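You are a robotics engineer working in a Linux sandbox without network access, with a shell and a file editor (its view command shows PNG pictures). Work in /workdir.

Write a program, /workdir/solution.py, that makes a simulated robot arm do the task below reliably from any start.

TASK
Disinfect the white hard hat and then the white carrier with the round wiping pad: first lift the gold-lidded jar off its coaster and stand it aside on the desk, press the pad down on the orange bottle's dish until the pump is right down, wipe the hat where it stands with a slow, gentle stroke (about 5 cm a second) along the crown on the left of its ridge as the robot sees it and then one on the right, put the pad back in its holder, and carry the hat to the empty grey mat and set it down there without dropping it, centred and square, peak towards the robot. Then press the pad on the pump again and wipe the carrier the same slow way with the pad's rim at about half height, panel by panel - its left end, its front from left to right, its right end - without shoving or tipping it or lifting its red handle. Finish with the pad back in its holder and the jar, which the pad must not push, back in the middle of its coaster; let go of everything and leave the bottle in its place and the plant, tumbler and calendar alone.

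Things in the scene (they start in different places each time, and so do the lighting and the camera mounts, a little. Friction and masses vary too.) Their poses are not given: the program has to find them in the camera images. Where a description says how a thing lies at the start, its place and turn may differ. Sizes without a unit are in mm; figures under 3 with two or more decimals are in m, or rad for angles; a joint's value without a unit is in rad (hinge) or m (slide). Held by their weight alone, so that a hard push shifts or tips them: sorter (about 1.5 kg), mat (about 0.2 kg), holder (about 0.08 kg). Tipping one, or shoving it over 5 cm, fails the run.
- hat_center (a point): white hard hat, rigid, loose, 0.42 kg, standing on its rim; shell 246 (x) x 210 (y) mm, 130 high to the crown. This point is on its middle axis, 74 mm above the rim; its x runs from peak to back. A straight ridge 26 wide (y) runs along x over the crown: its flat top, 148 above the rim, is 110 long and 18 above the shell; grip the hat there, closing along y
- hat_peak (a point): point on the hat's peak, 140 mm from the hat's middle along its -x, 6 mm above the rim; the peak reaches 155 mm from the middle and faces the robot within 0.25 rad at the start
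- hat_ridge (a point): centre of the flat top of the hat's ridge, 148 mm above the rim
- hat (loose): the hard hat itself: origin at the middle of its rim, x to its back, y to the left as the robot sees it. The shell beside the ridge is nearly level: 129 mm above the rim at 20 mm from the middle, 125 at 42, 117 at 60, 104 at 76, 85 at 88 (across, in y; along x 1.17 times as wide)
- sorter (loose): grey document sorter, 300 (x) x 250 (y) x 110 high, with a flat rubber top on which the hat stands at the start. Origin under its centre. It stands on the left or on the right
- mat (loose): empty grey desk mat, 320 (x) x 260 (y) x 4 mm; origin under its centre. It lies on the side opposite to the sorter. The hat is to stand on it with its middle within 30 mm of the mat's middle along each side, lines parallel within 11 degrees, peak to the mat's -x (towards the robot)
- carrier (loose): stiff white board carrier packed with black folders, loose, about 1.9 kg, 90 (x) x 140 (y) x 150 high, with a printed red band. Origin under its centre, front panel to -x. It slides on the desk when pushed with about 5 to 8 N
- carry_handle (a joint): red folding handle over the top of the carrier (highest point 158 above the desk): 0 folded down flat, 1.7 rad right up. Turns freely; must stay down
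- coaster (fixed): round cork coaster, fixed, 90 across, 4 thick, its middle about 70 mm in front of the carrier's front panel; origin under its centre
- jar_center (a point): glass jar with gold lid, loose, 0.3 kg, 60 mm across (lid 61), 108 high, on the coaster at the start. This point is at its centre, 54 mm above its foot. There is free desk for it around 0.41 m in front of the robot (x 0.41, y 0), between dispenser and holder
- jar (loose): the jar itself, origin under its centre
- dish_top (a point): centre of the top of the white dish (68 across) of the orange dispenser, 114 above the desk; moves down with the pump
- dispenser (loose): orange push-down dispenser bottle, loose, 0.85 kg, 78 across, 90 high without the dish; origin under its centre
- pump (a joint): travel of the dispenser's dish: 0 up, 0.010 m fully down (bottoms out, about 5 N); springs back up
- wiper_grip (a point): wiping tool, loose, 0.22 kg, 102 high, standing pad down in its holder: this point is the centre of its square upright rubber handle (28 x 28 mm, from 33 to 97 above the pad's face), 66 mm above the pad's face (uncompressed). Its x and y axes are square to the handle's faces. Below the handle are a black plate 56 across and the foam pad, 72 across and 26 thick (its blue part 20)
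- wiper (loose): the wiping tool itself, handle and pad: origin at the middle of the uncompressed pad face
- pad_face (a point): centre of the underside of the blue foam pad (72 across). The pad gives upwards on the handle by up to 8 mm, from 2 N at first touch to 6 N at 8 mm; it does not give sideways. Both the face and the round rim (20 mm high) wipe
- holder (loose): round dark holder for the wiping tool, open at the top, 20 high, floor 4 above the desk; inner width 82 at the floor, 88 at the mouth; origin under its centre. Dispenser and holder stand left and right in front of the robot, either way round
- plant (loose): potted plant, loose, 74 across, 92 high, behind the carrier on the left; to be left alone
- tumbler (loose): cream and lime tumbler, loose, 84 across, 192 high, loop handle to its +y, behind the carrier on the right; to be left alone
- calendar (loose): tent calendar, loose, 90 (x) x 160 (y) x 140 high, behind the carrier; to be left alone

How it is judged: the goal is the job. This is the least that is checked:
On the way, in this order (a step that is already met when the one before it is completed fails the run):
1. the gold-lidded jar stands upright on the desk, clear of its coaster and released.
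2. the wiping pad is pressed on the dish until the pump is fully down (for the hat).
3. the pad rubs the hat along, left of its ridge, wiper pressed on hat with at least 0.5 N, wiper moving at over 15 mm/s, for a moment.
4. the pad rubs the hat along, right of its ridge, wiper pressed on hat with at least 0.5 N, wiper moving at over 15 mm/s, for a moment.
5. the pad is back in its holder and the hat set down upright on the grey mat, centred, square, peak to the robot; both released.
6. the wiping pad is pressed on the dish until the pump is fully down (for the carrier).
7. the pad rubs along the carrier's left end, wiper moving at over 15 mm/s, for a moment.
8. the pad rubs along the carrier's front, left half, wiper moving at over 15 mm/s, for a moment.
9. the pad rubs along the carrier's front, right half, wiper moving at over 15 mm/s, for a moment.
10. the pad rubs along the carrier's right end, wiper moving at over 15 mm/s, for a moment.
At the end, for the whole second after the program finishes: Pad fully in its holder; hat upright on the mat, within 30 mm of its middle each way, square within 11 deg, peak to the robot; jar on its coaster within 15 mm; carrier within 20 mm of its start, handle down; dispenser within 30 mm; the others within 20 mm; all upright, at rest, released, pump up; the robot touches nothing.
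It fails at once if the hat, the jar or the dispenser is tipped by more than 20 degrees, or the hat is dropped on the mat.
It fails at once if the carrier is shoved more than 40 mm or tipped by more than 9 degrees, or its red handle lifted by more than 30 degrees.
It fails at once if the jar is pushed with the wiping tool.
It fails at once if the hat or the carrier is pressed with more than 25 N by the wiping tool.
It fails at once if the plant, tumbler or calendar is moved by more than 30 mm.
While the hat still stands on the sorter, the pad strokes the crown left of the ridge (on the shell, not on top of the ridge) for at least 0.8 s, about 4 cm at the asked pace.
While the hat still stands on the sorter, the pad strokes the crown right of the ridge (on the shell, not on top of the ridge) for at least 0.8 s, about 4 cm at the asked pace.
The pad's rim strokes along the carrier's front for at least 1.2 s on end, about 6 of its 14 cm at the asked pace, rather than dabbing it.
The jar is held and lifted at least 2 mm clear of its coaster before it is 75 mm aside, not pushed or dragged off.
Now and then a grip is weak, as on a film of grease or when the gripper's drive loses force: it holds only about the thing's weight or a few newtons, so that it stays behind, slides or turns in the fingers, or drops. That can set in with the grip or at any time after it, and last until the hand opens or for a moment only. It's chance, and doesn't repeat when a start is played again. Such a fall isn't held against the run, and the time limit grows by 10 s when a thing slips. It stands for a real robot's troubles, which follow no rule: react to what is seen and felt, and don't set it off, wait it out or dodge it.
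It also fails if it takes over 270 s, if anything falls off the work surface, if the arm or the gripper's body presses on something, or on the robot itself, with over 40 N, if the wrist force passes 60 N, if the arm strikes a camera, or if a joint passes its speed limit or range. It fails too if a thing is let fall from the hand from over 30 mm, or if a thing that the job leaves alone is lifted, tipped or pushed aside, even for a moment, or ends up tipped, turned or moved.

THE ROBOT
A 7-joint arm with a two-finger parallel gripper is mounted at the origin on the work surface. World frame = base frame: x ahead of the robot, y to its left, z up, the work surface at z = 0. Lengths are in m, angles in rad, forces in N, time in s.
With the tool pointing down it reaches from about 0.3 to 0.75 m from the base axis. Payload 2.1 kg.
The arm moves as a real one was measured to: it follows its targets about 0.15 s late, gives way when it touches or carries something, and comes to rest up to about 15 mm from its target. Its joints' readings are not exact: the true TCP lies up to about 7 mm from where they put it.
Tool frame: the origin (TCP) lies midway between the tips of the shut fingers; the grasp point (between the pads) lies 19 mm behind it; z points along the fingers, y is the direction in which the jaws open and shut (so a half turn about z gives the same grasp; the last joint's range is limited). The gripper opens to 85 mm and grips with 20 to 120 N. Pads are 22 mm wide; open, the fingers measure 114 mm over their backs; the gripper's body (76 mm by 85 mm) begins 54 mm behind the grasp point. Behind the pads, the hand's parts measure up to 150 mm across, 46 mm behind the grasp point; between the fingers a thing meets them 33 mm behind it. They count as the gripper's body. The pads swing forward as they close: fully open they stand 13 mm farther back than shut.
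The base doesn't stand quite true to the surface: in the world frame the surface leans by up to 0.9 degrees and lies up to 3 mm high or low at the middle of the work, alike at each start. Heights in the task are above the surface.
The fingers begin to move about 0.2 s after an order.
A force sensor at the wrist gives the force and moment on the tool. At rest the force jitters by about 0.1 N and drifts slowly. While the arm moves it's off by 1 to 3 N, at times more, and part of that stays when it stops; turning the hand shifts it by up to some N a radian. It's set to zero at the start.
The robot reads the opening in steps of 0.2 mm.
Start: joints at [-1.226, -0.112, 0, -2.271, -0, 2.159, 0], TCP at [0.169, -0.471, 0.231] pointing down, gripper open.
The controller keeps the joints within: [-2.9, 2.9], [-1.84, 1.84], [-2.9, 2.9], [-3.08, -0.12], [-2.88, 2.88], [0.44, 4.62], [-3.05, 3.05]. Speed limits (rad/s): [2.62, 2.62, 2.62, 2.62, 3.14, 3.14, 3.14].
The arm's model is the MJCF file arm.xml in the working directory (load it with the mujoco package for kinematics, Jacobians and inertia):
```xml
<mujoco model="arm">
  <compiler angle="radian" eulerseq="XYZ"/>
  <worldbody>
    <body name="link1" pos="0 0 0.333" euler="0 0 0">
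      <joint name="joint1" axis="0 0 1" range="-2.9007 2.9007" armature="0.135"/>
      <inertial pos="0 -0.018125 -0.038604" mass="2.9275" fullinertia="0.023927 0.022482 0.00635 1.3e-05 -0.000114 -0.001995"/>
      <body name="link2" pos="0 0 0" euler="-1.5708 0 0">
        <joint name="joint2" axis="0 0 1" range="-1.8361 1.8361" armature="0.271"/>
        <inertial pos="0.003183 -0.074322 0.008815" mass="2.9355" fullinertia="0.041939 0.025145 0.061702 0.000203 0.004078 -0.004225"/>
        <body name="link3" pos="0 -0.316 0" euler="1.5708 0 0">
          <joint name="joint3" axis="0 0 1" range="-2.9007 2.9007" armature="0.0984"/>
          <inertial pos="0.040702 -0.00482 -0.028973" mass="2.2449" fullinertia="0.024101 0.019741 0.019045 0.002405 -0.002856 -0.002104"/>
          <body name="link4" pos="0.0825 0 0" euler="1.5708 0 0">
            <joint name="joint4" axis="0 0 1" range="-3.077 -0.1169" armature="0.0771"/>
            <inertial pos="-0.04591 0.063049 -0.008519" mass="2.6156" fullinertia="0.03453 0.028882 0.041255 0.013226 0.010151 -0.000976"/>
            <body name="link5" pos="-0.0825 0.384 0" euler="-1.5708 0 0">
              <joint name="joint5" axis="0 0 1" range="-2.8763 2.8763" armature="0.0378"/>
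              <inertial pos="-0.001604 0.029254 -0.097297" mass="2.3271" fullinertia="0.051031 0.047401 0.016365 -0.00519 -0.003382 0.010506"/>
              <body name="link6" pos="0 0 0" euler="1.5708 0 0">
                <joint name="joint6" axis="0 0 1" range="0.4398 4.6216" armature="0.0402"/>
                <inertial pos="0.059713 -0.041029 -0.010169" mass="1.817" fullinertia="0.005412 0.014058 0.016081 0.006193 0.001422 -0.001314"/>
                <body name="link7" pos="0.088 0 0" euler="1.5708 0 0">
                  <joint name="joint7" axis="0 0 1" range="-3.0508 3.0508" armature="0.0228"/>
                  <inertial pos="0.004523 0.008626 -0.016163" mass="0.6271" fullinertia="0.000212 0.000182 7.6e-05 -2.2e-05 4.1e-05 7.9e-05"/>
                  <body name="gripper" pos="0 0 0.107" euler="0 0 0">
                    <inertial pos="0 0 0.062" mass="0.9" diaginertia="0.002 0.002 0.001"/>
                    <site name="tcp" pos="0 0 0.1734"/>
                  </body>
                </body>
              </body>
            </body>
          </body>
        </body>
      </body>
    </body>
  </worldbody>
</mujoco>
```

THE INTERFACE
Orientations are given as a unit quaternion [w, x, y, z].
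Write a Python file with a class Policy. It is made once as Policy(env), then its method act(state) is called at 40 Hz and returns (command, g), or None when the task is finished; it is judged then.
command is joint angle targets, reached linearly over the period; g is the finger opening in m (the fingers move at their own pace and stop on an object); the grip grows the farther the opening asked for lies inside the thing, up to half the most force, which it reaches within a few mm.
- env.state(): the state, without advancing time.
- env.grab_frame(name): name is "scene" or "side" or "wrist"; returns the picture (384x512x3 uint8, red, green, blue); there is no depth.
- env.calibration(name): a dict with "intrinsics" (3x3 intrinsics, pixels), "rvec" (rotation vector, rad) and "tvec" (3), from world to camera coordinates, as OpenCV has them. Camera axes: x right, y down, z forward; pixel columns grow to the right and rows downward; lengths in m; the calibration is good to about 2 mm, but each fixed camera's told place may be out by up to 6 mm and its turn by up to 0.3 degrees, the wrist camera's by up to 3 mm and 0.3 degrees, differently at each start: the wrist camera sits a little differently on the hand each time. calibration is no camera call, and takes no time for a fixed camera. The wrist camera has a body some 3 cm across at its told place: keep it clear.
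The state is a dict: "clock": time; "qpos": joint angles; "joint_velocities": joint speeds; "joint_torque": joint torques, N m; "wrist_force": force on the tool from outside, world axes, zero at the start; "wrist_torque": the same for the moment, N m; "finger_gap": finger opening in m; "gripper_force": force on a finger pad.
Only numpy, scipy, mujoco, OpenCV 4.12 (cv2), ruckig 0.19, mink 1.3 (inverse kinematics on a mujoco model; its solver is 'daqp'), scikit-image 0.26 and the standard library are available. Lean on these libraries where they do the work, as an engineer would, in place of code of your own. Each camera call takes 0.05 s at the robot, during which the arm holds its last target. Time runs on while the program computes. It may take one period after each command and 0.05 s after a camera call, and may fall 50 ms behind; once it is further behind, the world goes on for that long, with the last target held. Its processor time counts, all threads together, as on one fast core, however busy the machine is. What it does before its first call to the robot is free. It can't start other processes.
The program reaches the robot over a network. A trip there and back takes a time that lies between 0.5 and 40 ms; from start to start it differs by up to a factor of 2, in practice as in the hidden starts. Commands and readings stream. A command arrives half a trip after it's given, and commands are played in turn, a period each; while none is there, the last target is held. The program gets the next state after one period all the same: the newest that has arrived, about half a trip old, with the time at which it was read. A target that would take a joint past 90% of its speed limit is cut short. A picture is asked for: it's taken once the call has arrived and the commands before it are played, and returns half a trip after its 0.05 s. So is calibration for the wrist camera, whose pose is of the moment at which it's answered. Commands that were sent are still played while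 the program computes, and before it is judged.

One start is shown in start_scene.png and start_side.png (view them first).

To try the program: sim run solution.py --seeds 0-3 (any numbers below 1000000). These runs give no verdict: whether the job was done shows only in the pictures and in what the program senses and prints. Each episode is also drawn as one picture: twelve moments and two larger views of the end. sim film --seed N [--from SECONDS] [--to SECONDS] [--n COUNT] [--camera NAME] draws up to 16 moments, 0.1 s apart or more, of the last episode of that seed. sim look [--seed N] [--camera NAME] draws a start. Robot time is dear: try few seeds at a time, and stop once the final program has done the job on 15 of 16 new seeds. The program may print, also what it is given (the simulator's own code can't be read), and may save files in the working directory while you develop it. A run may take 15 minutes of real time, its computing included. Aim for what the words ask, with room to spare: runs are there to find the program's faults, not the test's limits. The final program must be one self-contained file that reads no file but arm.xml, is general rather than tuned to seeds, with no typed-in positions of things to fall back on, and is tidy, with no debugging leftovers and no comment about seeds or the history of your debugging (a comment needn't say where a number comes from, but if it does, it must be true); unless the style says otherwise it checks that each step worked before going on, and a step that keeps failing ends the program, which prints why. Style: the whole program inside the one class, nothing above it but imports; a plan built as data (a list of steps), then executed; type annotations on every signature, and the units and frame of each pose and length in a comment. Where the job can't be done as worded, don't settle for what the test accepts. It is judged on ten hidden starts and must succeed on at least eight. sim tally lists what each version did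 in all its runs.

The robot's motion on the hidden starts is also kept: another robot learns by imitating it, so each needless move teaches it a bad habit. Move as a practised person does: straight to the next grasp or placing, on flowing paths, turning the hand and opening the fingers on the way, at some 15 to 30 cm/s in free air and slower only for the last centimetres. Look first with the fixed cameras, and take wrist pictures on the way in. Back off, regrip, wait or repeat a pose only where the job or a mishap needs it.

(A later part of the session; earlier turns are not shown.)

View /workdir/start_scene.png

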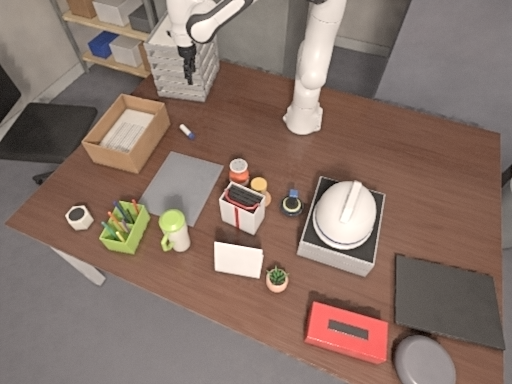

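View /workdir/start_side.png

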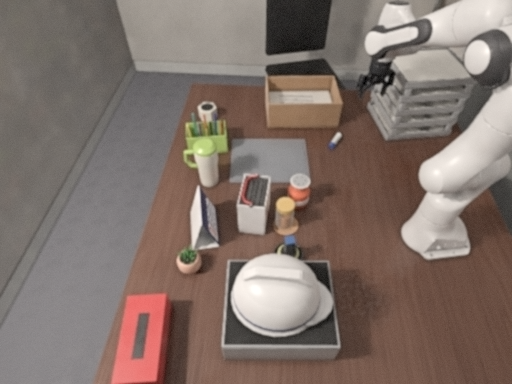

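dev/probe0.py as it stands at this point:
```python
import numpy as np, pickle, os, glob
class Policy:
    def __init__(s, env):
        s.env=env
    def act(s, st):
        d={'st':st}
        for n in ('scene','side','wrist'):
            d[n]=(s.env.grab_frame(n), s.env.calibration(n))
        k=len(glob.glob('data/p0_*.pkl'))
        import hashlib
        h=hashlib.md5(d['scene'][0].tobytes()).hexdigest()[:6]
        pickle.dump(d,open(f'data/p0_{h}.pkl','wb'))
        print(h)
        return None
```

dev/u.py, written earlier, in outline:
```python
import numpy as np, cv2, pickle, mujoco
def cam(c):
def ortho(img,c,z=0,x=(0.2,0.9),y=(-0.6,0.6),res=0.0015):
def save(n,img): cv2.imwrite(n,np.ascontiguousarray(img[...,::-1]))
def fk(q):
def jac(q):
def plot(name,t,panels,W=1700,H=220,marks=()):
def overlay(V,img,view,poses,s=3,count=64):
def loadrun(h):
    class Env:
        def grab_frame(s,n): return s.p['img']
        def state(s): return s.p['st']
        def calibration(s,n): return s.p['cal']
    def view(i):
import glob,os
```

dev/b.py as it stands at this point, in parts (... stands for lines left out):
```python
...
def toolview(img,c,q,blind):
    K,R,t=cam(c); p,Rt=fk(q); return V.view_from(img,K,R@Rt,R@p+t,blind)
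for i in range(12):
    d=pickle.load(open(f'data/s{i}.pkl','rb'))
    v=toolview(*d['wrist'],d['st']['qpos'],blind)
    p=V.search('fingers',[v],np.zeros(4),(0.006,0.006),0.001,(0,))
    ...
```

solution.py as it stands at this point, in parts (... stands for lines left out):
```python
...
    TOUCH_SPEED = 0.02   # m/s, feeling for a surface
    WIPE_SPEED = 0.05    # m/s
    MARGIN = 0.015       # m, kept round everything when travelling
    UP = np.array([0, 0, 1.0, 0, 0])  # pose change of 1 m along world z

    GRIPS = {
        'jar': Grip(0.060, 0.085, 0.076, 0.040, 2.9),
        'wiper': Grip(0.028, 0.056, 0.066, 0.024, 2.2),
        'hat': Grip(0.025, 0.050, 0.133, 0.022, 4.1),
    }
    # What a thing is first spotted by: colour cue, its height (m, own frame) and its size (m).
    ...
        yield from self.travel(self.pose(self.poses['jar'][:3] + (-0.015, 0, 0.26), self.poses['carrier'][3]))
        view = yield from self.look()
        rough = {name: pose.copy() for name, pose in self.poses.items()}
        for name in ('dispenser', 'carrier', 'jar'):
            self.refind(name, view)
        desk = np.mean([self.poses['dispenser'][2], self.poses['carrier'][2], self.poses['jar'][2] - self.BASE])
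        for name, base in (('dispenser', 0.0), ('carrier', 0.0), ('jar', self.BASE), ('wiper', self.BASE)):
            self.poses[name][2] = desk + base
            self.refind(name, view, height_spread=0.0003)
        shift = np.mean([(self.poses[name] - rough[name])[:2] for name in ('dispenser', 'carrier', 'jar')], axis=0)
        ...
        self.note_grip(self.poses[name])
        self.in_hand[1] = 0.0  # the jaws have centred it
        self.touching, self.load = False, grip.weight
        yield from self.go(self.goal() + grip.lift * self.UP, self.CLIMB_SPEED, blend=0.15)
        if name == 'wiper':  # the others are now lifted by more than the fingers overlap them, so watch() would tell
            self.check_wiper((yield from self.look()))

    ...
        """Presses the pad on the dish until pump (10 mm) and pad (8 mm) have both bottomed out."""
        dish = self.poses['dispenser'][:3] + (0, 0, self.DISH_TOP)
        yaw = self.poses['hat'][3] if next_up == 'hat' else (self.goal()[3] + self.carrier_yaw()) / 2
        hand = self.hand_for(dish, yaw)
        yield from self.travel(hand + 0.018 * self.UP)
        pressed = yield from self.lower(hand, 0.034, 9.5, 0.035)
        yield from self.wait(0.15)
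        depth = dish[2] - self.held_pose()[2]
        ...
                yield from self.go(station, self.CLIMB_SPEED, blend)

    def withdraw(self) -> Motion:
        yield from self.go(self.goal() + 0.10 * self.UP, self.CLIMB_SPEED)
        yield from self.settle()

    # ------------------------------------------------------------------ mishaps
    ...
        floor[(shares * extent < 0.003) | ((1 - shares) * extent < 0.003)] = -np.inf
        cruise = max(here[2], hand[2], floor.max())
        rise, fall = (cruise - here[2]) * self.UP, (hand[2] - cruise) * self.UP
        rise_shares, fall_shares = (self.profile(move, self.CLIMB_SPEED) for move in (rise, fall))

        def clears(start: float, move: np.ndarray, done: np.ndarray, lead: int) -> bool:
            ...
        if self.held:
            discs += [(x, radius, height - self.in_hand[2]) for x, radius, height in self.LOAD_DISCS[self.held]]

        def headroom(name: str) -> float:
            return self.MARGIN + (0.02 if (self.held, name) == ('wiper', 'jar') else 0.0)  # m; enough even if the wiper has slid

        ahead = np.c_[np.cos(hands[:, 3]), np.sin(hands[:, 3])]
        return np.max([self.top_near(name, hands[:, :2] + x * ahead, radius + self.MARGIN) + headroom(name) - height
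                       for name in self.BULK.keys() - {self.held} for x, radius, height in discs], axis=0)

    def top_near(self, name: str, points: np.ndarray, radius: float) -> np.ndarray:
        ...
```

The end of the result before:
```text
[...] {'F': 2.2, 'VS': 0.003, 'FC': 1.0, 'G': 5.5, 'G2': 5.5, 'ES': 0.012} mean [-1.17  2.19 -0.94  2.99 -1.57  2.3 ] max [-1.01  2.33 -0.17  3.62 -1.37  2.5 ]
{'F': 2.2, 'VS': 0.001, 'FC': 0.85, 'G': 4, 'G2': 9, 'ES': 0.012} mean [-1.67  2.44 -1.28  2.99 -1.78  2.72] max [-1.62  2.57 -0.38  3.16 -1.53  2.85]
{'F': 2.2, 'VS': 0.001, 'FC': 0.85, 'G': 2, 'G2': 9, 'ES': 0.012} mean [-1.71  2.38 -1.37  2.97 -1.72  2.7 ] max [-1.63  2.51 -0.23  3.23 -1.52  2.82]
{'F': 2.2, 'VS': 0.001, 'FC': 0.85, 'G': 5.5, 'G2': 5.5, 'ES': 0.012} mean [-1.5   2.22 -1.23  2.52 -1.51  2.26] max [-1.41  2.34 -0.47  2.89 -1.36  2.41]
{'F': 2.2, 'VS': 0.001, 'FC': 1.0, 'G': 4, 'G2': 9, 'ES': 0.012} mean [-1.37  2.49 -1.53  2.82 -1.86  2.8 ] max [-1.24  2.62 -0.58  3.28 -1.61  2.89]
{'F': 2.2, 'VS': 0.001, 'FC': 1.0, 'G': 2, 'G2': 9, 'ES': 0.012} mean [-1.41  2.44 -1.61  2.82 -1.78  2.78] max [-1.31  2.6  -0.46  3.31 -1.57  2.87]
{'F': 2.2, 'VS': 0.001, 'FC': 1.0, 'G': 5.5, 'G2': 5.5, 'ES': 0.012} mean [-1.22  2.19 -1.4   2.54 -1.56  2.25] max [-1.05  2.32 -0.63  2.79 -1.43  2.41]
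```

```bash
cd /workdir; cp dev/v2.py solution.py; python - <<'E'
s=open('solution.py').read()
def rep(a,b):
    global s
    assert s.count(a)>=1,a
    s=s.replace(a,b)
rep("        self.slide += 0.6 * (np.clip(speed / 0.008 + error / (0.012 if self.touching else 0.003), -1, 1) - self.slide)\n",
"""        full_speed, full_error = (0.001, 0.012) if self.touching else (0.008, 0.003)  # rad/s, rad: for the whole friction
        self.slide += 0.6 * (np.clip(speed / full_speed + error / full_error, -1, 1) - self.slide)
""")
rep("0.85 * self.FRICTION","0.9 * self.FRICTION"); rep("gain = 4.0 if forces[-1] > 0.7 * force else 9.0","gain = 5.0 if forces[-1] > 0.7 * force else 8.0")
rep("Grip(0.025, 0.050, 0.133, 0.022, 4.1)","Grip(0.025, 0.050, 0.132, 0.0, 4.1)")
rep("self.CLIMB_SPEED, blend=0.15)\n        if name == 'wiper':  # the others are now lifted by more than the fingers overlap them, so watch() would tell","self.CLIMB_SPEED)\n        if name == 'wiper':  # the others go up by more than the fingers overlap them, so watch() tells if they stay behind")
rep("""
        def headroom(name: str) -> float:
            return self.MARGIN + (0.02 if (self.held, name) == ('wiper', 'jar') else 0.0)  # m; enough even if the wiper has slid

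""","")
rep("+ headroom(name) - height\n","\n                       + self.HEADROOM.get((self.held, name), self.MARGIN) - height\n")
rep("radius + self.MARGIN) \n","radius + self.MARGIN)\n")
rep("    UP = np.array","    HEADROOM = {('wiper', 'jar'): 0.035, ('hat', 'sorter'): 0.022}  # m, more of it for a load over a thing\n    UP = np.array")
rep("""        for name in ('dispenser', 'carrier', 'jar'):
            self.refind(name, view)
        desk = np.mean([self.poses['dispenser'][2], self.poses['carrier'][2], self.poses['jar'][2] - self.BASE])
        for name, base in (('dispenser', 0.0), ('carrier', 0.0), ('jar', self.BASE), ('wiper', self.BASE)):
""","""        bases = {'dispenser': 0.0, 'carrier': 0.0, 'jar': self.BASE, 'wiper': self.BASE}  # m, above the desk
        for name in bases:
            self.refind(name, view)
        desk = np.mean([self.poses[name][2] - base for name, base in bases.items()])  # m, world z
        for name, base in bases.items():
""")
rep("""        hand = self.hand_for(dish, yaw)
""","""        hand = self.hand_for(dish, yaw)
        self.check(self.state['gripper_force'] > 25, 'the grip has gone weak')
""")
open('solution.py','w').write(s)
s=open('dev/harness.txt').read()
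s=s.replace("        return r\n    def check","        return r\n    def check").replace("s.trim.copy()))\n","s.trim.copy()))\n        else:\n            for n in ('scene','side','wrist'): s.env.grab_frame(n)\n")
open('dev/harness.txt','w').write(s)
s=open('dev/probe0.py').read(); open('dev/probe0.py','w').write(s)
E
sim run dev/probe0.py --seeds 100-147 | grep -A3 '^seed' | grep -v -e peaks -e printed | paste - - | awk '/ran/{gsub(":","",$2); print "mv data/p0_"$NF".pkl data/s"$2".pkl"}' | sh
cat > dev/sv.py <<'E'
import sys,glob,time; sys.path.insert(0,'dev'); sys.path.insert(0,'.')
from u import *
from solution import Policy
P=Policy(None); ims=[]; P.place=P.to_world; Q={}
f0=P.fit
def fit(n,*a):
    r=f0(n,*a); Q[n]=r[1]; return r
P.fit=fit; allp=[]
for i in range(100,148):
    d=pickle.load(open(f'data/s{i}.pkl','rb'))
    vs=[P.make_view(d[n][0],d[n][1]['intrinsics'],P.extrinsics(d[n][1])) for n in ('scene','side')]
    try: P.find_all(vs)
    except Exception as e: print(i,e)
    allp.append({k:v.copy() for k,v in P.poses.items()})
    im=overlay(P,d['scene'][0],vs[0],P.poses,1,48) if 0 else overlay(P,d['scene'][0],vs[0],P.poses,2,48)
    for n,r,z in (('plant',.037,.06),('tumbler',.042,.19)):
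        for p in P.project(vs[0],P.lathe((r,z))+P.poses[n][:3]): cv2.circle(im,tuple((p*2).astype(int).tolist()),1,(0,0,255),-1)
    im=cv2.resize(im[200:620,190:830],(480,315),interpolation=cv2.INTER_AREA); cv2.putText(im,str(i),(3,15),0,.6,(255,255,0)); ims.append(im)
    P.poses['coaster']=P.poses['jar'].copy(); sp=P.free_spot(); ds=[np.linalg.norm(sp-P.poses[n][:2]) for n in ('coaster','dispenser','holder')]
    P.poses['jar']=P.pose([*sp,0]); P.poses['hat']=P.poses['mat'].copy(); o=[]
    for w in ((0,1),(-1,0),(0,-1)):
        try: s=P.plan_stroke(np.array(w)); o.append('%.0f@%.0f'%(np.linalg.norm(np.diff(s,axis=0))*1000,(s[0,2]-P.poses['carrier'][2])*1000))
        except Exception as e: o.append('NONE')
    print(i,np.array(list(Q.values())).round(2),sp,np.array(ds),o)
for n in allp[0]: a=np.array([p[n] for p in allp]); print(n,a.min(0)[:4],a.max(0)[:4],abs(a[:,1]).min().round(3))
for j in (0,1): save(f'pics/z{j}.png',np.vstack([np.hstack(ims[k:k+4]) for k in range(24*j,24*j+24,4)]))
E
python dev/sv.py
```

View /workdir/pics/z0.png

View /workdir/pics/z1.png

```text
100 [1.   0.79 1.   0.84 0.99 0.74 0.95 0.99] [0.41 0.  ] [0.147 0.168 0.14 ] ['82@65', '132@65', '70@65']
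101 [1.   0.74 1.   0.87 0.92 0.56 0.98 0.96] [0.41 0.  ] [0.14  0.142 0.163] ['82@65', '132@65', '82@65']
102 [1.   0.65 1.   0.76 1.   0.76 0.88 0.68] [0.385 0.025] [0.109 0.127 0.176] ['82@65', '132@65', '82@65']
103 [1.   0.83 1.   0.9  0.99 0.71 0.91 0.93] [0.395 0.   ] [0.109 0.167 0.126] ['82@65', '132@65', '82@65']
104 [0.96 0.64 1.   0.81 0.99 0.83 0.9  0.89] [0.41  0.025] [0.144 0.169 0.128] ['82@65', '132@65', '78@65']
105 [1.   0.77 1.   0.9  0.99 0.8  0.89 1.  ] [ 0.36  -0.005] [0.177 0.129 0.127] ['82@65', '132@65', '82@65']
106 [1.   0.76 1.   0.86 0.98 0.67 1.   0.99] [0.385 0.   ] [0.106 0.179 0.144] ['82@65', '132@65', '82@65']
107 [1.   0.71 1.   0.87 1.   0.86 0.88 0.97] [0.405 0.   ] [0.105 0.146 0.148] ['82@65', '112@65', '82@65']
108 [1.   0.76 0.8  0.66 0.83 0.73 0.83 0.79] [ 0.36  -0.025] [0.107 0.21  0.126] ['82@65', '132@65', '82@65']
109 [1.   0.53 1.   0.8  0.93 0.6  0.97 0.88] [ 0.395 -0.02 ] [0.14  0.127 0.158] ['82@65', '132@65', '82@65']
110 [0.91 0.49 0.73 0.65 0.62 0.49 0.99 0.92] [ 0.375 -0.025] [0.159 0.129 0.127] ['82@65', '132@65', '82@65']
111 [1.   0.71 0.97 0.89 1.   0.75 0.84 0.9 ] [0.41 0.  ] [0.143 0.125 0.14 ] ['41@65', '132@65', '82@65']
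112 [1.   0.76 1.   0.82 0.99 0.81 0.95 0.98] [ 0.405 -0.015] [0.15  0.126 0.128] ['82@65', '132@65', '82@65']
113 [1.   0.54 0.84 0.81 1.   0.78 0.92 1.  ] [0.395 0.   ] [0.107 0.154 0.132] ['82@65', '132@65', '82@65']
114 [1.   0.73 1.   0.87 0.96 0.6  1.   1.  ] [0.41 0.  ] [0.135 0.143 0.134] ['82@65', '132@65', 'NONE']
115 [1.   0.74 1.   0.88 1.   0.65 1.   0.97] [ 0.395 -0.025] [0.158 0.127 0.127] ['55@65', '129@65', '82@65']
116 [1.   0.81 1.   0.89 1.   0.81 0.9  0.99] [ 0.4  -0.03] [0.15  0.161 0.126] ['82@65', '132@65', '82@65']
117 [0.95 0.76 1.   0.73 0.99 0.83 0.97 0.82] [ 0.4   -0.025] [0.109 0.128 0.152] ['82@65', '132@65', '82@65']
118 [1.   0.7  1.   0.88 1.   0.65 0.99 1.  ] [ 0.385 -0.01 ] [0.17  0.125 0.129] ['64@65', '132@65', '82@65']
119 [0.66 0.52 0.66 0.72 0.73 0.67 0.71 0.85] [ 0.41  -0.005] [0.14  0.152 0.129] ['82@65', '132@65', '23@65']
120 [1.   0.79 1.   0.83 0.99 0.79 0.97 1.  ] [0.39  0.005] [0.106 0.202 0.125] ['82@65', '132@65', '82@65']
121 [1.   0.78 1.   0.77 1.   0.78 0.92 0.99] [0.41 0.  ] [0.117 0.18  0.126] ['82@65', '132@65', '82@65']
122 [1.   0.7  0.72 0.69 0.81 0.71 0.7  0.99] [0.41 0.  ] [0.141 0.151 0.146] ['53@65', '132@65', '82@65']
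123 [1.   0.84 1.   0.82 1.   0.68 1.   0.99] [0.37 0.  ] [0.148 0.125 0.128] ['82@65', '132@65', '82@65']
124 [0.8  0.47 1.   0.72 0.99 0.55 1.   0.92] [0.41 0.  ] [0.122 0.134 0.192] ['82@65', '132@65', '82@65']
125 [1.   0.67 1.   0.85 0.99 0.82 0.9  0.97] [ 0.36  -0.015] [0.196 0.131 0.127] ['57@65', '132@65', '82@65']
126 [1.   0.73 1.   0.77 0.95 0.71 0.95 0.96] [ 0.385 -0.015] [0.107 0.126 0.143] ['82@65', '132@65', '82@65']
127 [1.   0.77 1.   0.84 1.   0.77 0.91 0.95] [0.4   0.005] [0.105 0.141 0.149] ['82@65', '132@65', '82@65']
128 [1.   0.77 1.   0.85 1.   0.67 1.   1.  ] [0.38 0.  ] [0.106 0.173 0.176] ['82@65', '132@65', '82@65']
129 [1.   0.66 1.   0.84 0.86 0.52 1.   1.  ] [0.385 0.015] [0.106 0.206 0.138] ['82@65', '132@65', '82@65']
130 [1.   0.76 1.   0.89 0.99 0.65 1.   1.  ] [0.4   0.035] [0.141 0.126 0.13 ] ['82@65', '132@65', '82@65']
131 [1.   0.54 0.93 0.76 0.88 0.8  0.78 0.91] [ 0.41 -0.04] [0.137 0.153 0.125] ['39@65', '132@65', '82@65']
132 [1.   0.81 1.   0.88 0.99 0.67 1.   0.99] [0.41 0.  ] [0.129 0.125 0.19 ] ['82@65', '132@65', '82@65']
133 [1.   0.59 0.64 0.66 0.7  0.68 0.75 0.8 ] [0.405 0.01 ] [0.18  0.126 0.131] ['72@65', '132@65', '39@65']
134 [0.86 0.84 1.   0.65 0.98 0.64 1.   0.88] [0.41  0.005] [0.137 0.188 0.129] ['82@65', '132@65', '45@65']
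135 [1.   0.69 1.   0.8  1.   0.82 0.9  0.97] [ 0.36 -0.02] [0.154 0.122 0.126] ['82@65', '132@65', '82@65']
136 [1.   0.69 1.   0.77 0.99 0.76 0.93 0.91] [0.36  0.025] [0.156 0.122 0.124] ['82@65', '132@65', '82@65']
137 [1.   0.75 1.   0.79 0.99 0.76 0.92 1.  ] [0.41 0.  ] [0.167 0.141 0.135] ['55@65', '132@65', '82@65']
138 [1.   0.84 1.   0.87 1.   0.82 0.9  0.98] [0.395 0.005] [0.105 0.168 0.164] ['82@65', '132@65', '82@65']
139 [1.   0.86 1.   0.8  1.   0.84 0.91 0.99] [0.41 0.  ] [0.171 0.157 0.146] ['82@65', '132@65', '82@65']
140 [1.   0.71 1.   0.81 1.   0.86 0.89 1.  ] [0.4  0.04] [0.168 0.126 0.151] ['82@65', '132@65', '82@65']
141 [1.   0.7  0.81 0.78 0.69 0.62 1.   0.91] [0.41 0.  ] [0.163 0.141 0.165] ['45@65', '132@65', '61@65']
142 [1.   0.69 0.85 0.81 0.98 0.64 0.86 0.84] [0.41 0.  ] [0.163 0.13  0.186] ['74@65', '132@65', '70@65']
143 [0.95 0.64 1.   0.83 1.   0.76 0.97 0.94] [0.385 0.   ] [0.194 0.126 0.13 ] ['53@65', '132@65', '82@65']
144 [0.97 0.59 0.79 0.65 0.77 0.53 0.82 0.9 ] [0.36  0.005] [0.169 0.115 0.118] ['82@65', '132@65', '82@65']
145 [1.   0.56 1.   0.88 1.   0.75 0.85 0.97] [ 0.36 -0.01] [0.194 0.12  0.116] ['82@65', '132@65', '82@65']
146 [1.   0.59 0.74 0.73 0.74 0.53 0.77 0.8 ] [0.41 0.  ] [0.125 0.147 0.196] ['82@65', '132@65', '82@65']
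147 [0.86 0.68 0.9  0.62 0.82 0.62 0.71 0.67] [0.41 0.  ] [0.119 0.13  0.148] ['82@65', '132@65', '82@65']
jar [ 0.458 -0.058 -0.009 -0.514] [0.578 0.078 0.015 0.371] 0.0
wiper [ 0.398 -0.182 -0.01  -0.384] [0.504 0.186 0.012 0.191] 0.078
dispenser [ 0.393 -0.183 -0.011 -0.664] [0.503 0.186 0.011 0.328] 0.078
carrier [ 0.575 -0.065 -0.01  -0.099] [0.691 0.066 0.014 0.127] 0.0
hat [ 0.459 -0.405  0.099 -0.199] [0.581 0.375 0.12  0.231] 0.296
sorter [ 0.456 -0.415 -0.012 -0.096] [0.579 0.375 0.012 0.1  ] 0.295
mat [ 0.452 -0.392 -0.013 -0.088] [0.588 0.4   0.013 0.095] 0.301
calendar [ 0.764 -0.069 -0.01  -0.325] [0.871 0.038 0.018 0.515] 0.0
plant [0.724 0.128 0.    0.   ] [0.808 0.208 0.    0.   ] 0.128
tumbler [ 0.72 -0.33  0.    0.  ] [ 0.836 -0.178  0.     0.   ] 0.178
holder [ 0.398 -0.182 -0.014 -0.384] [0.504 0.186 0.008 0.191] 0.078
```

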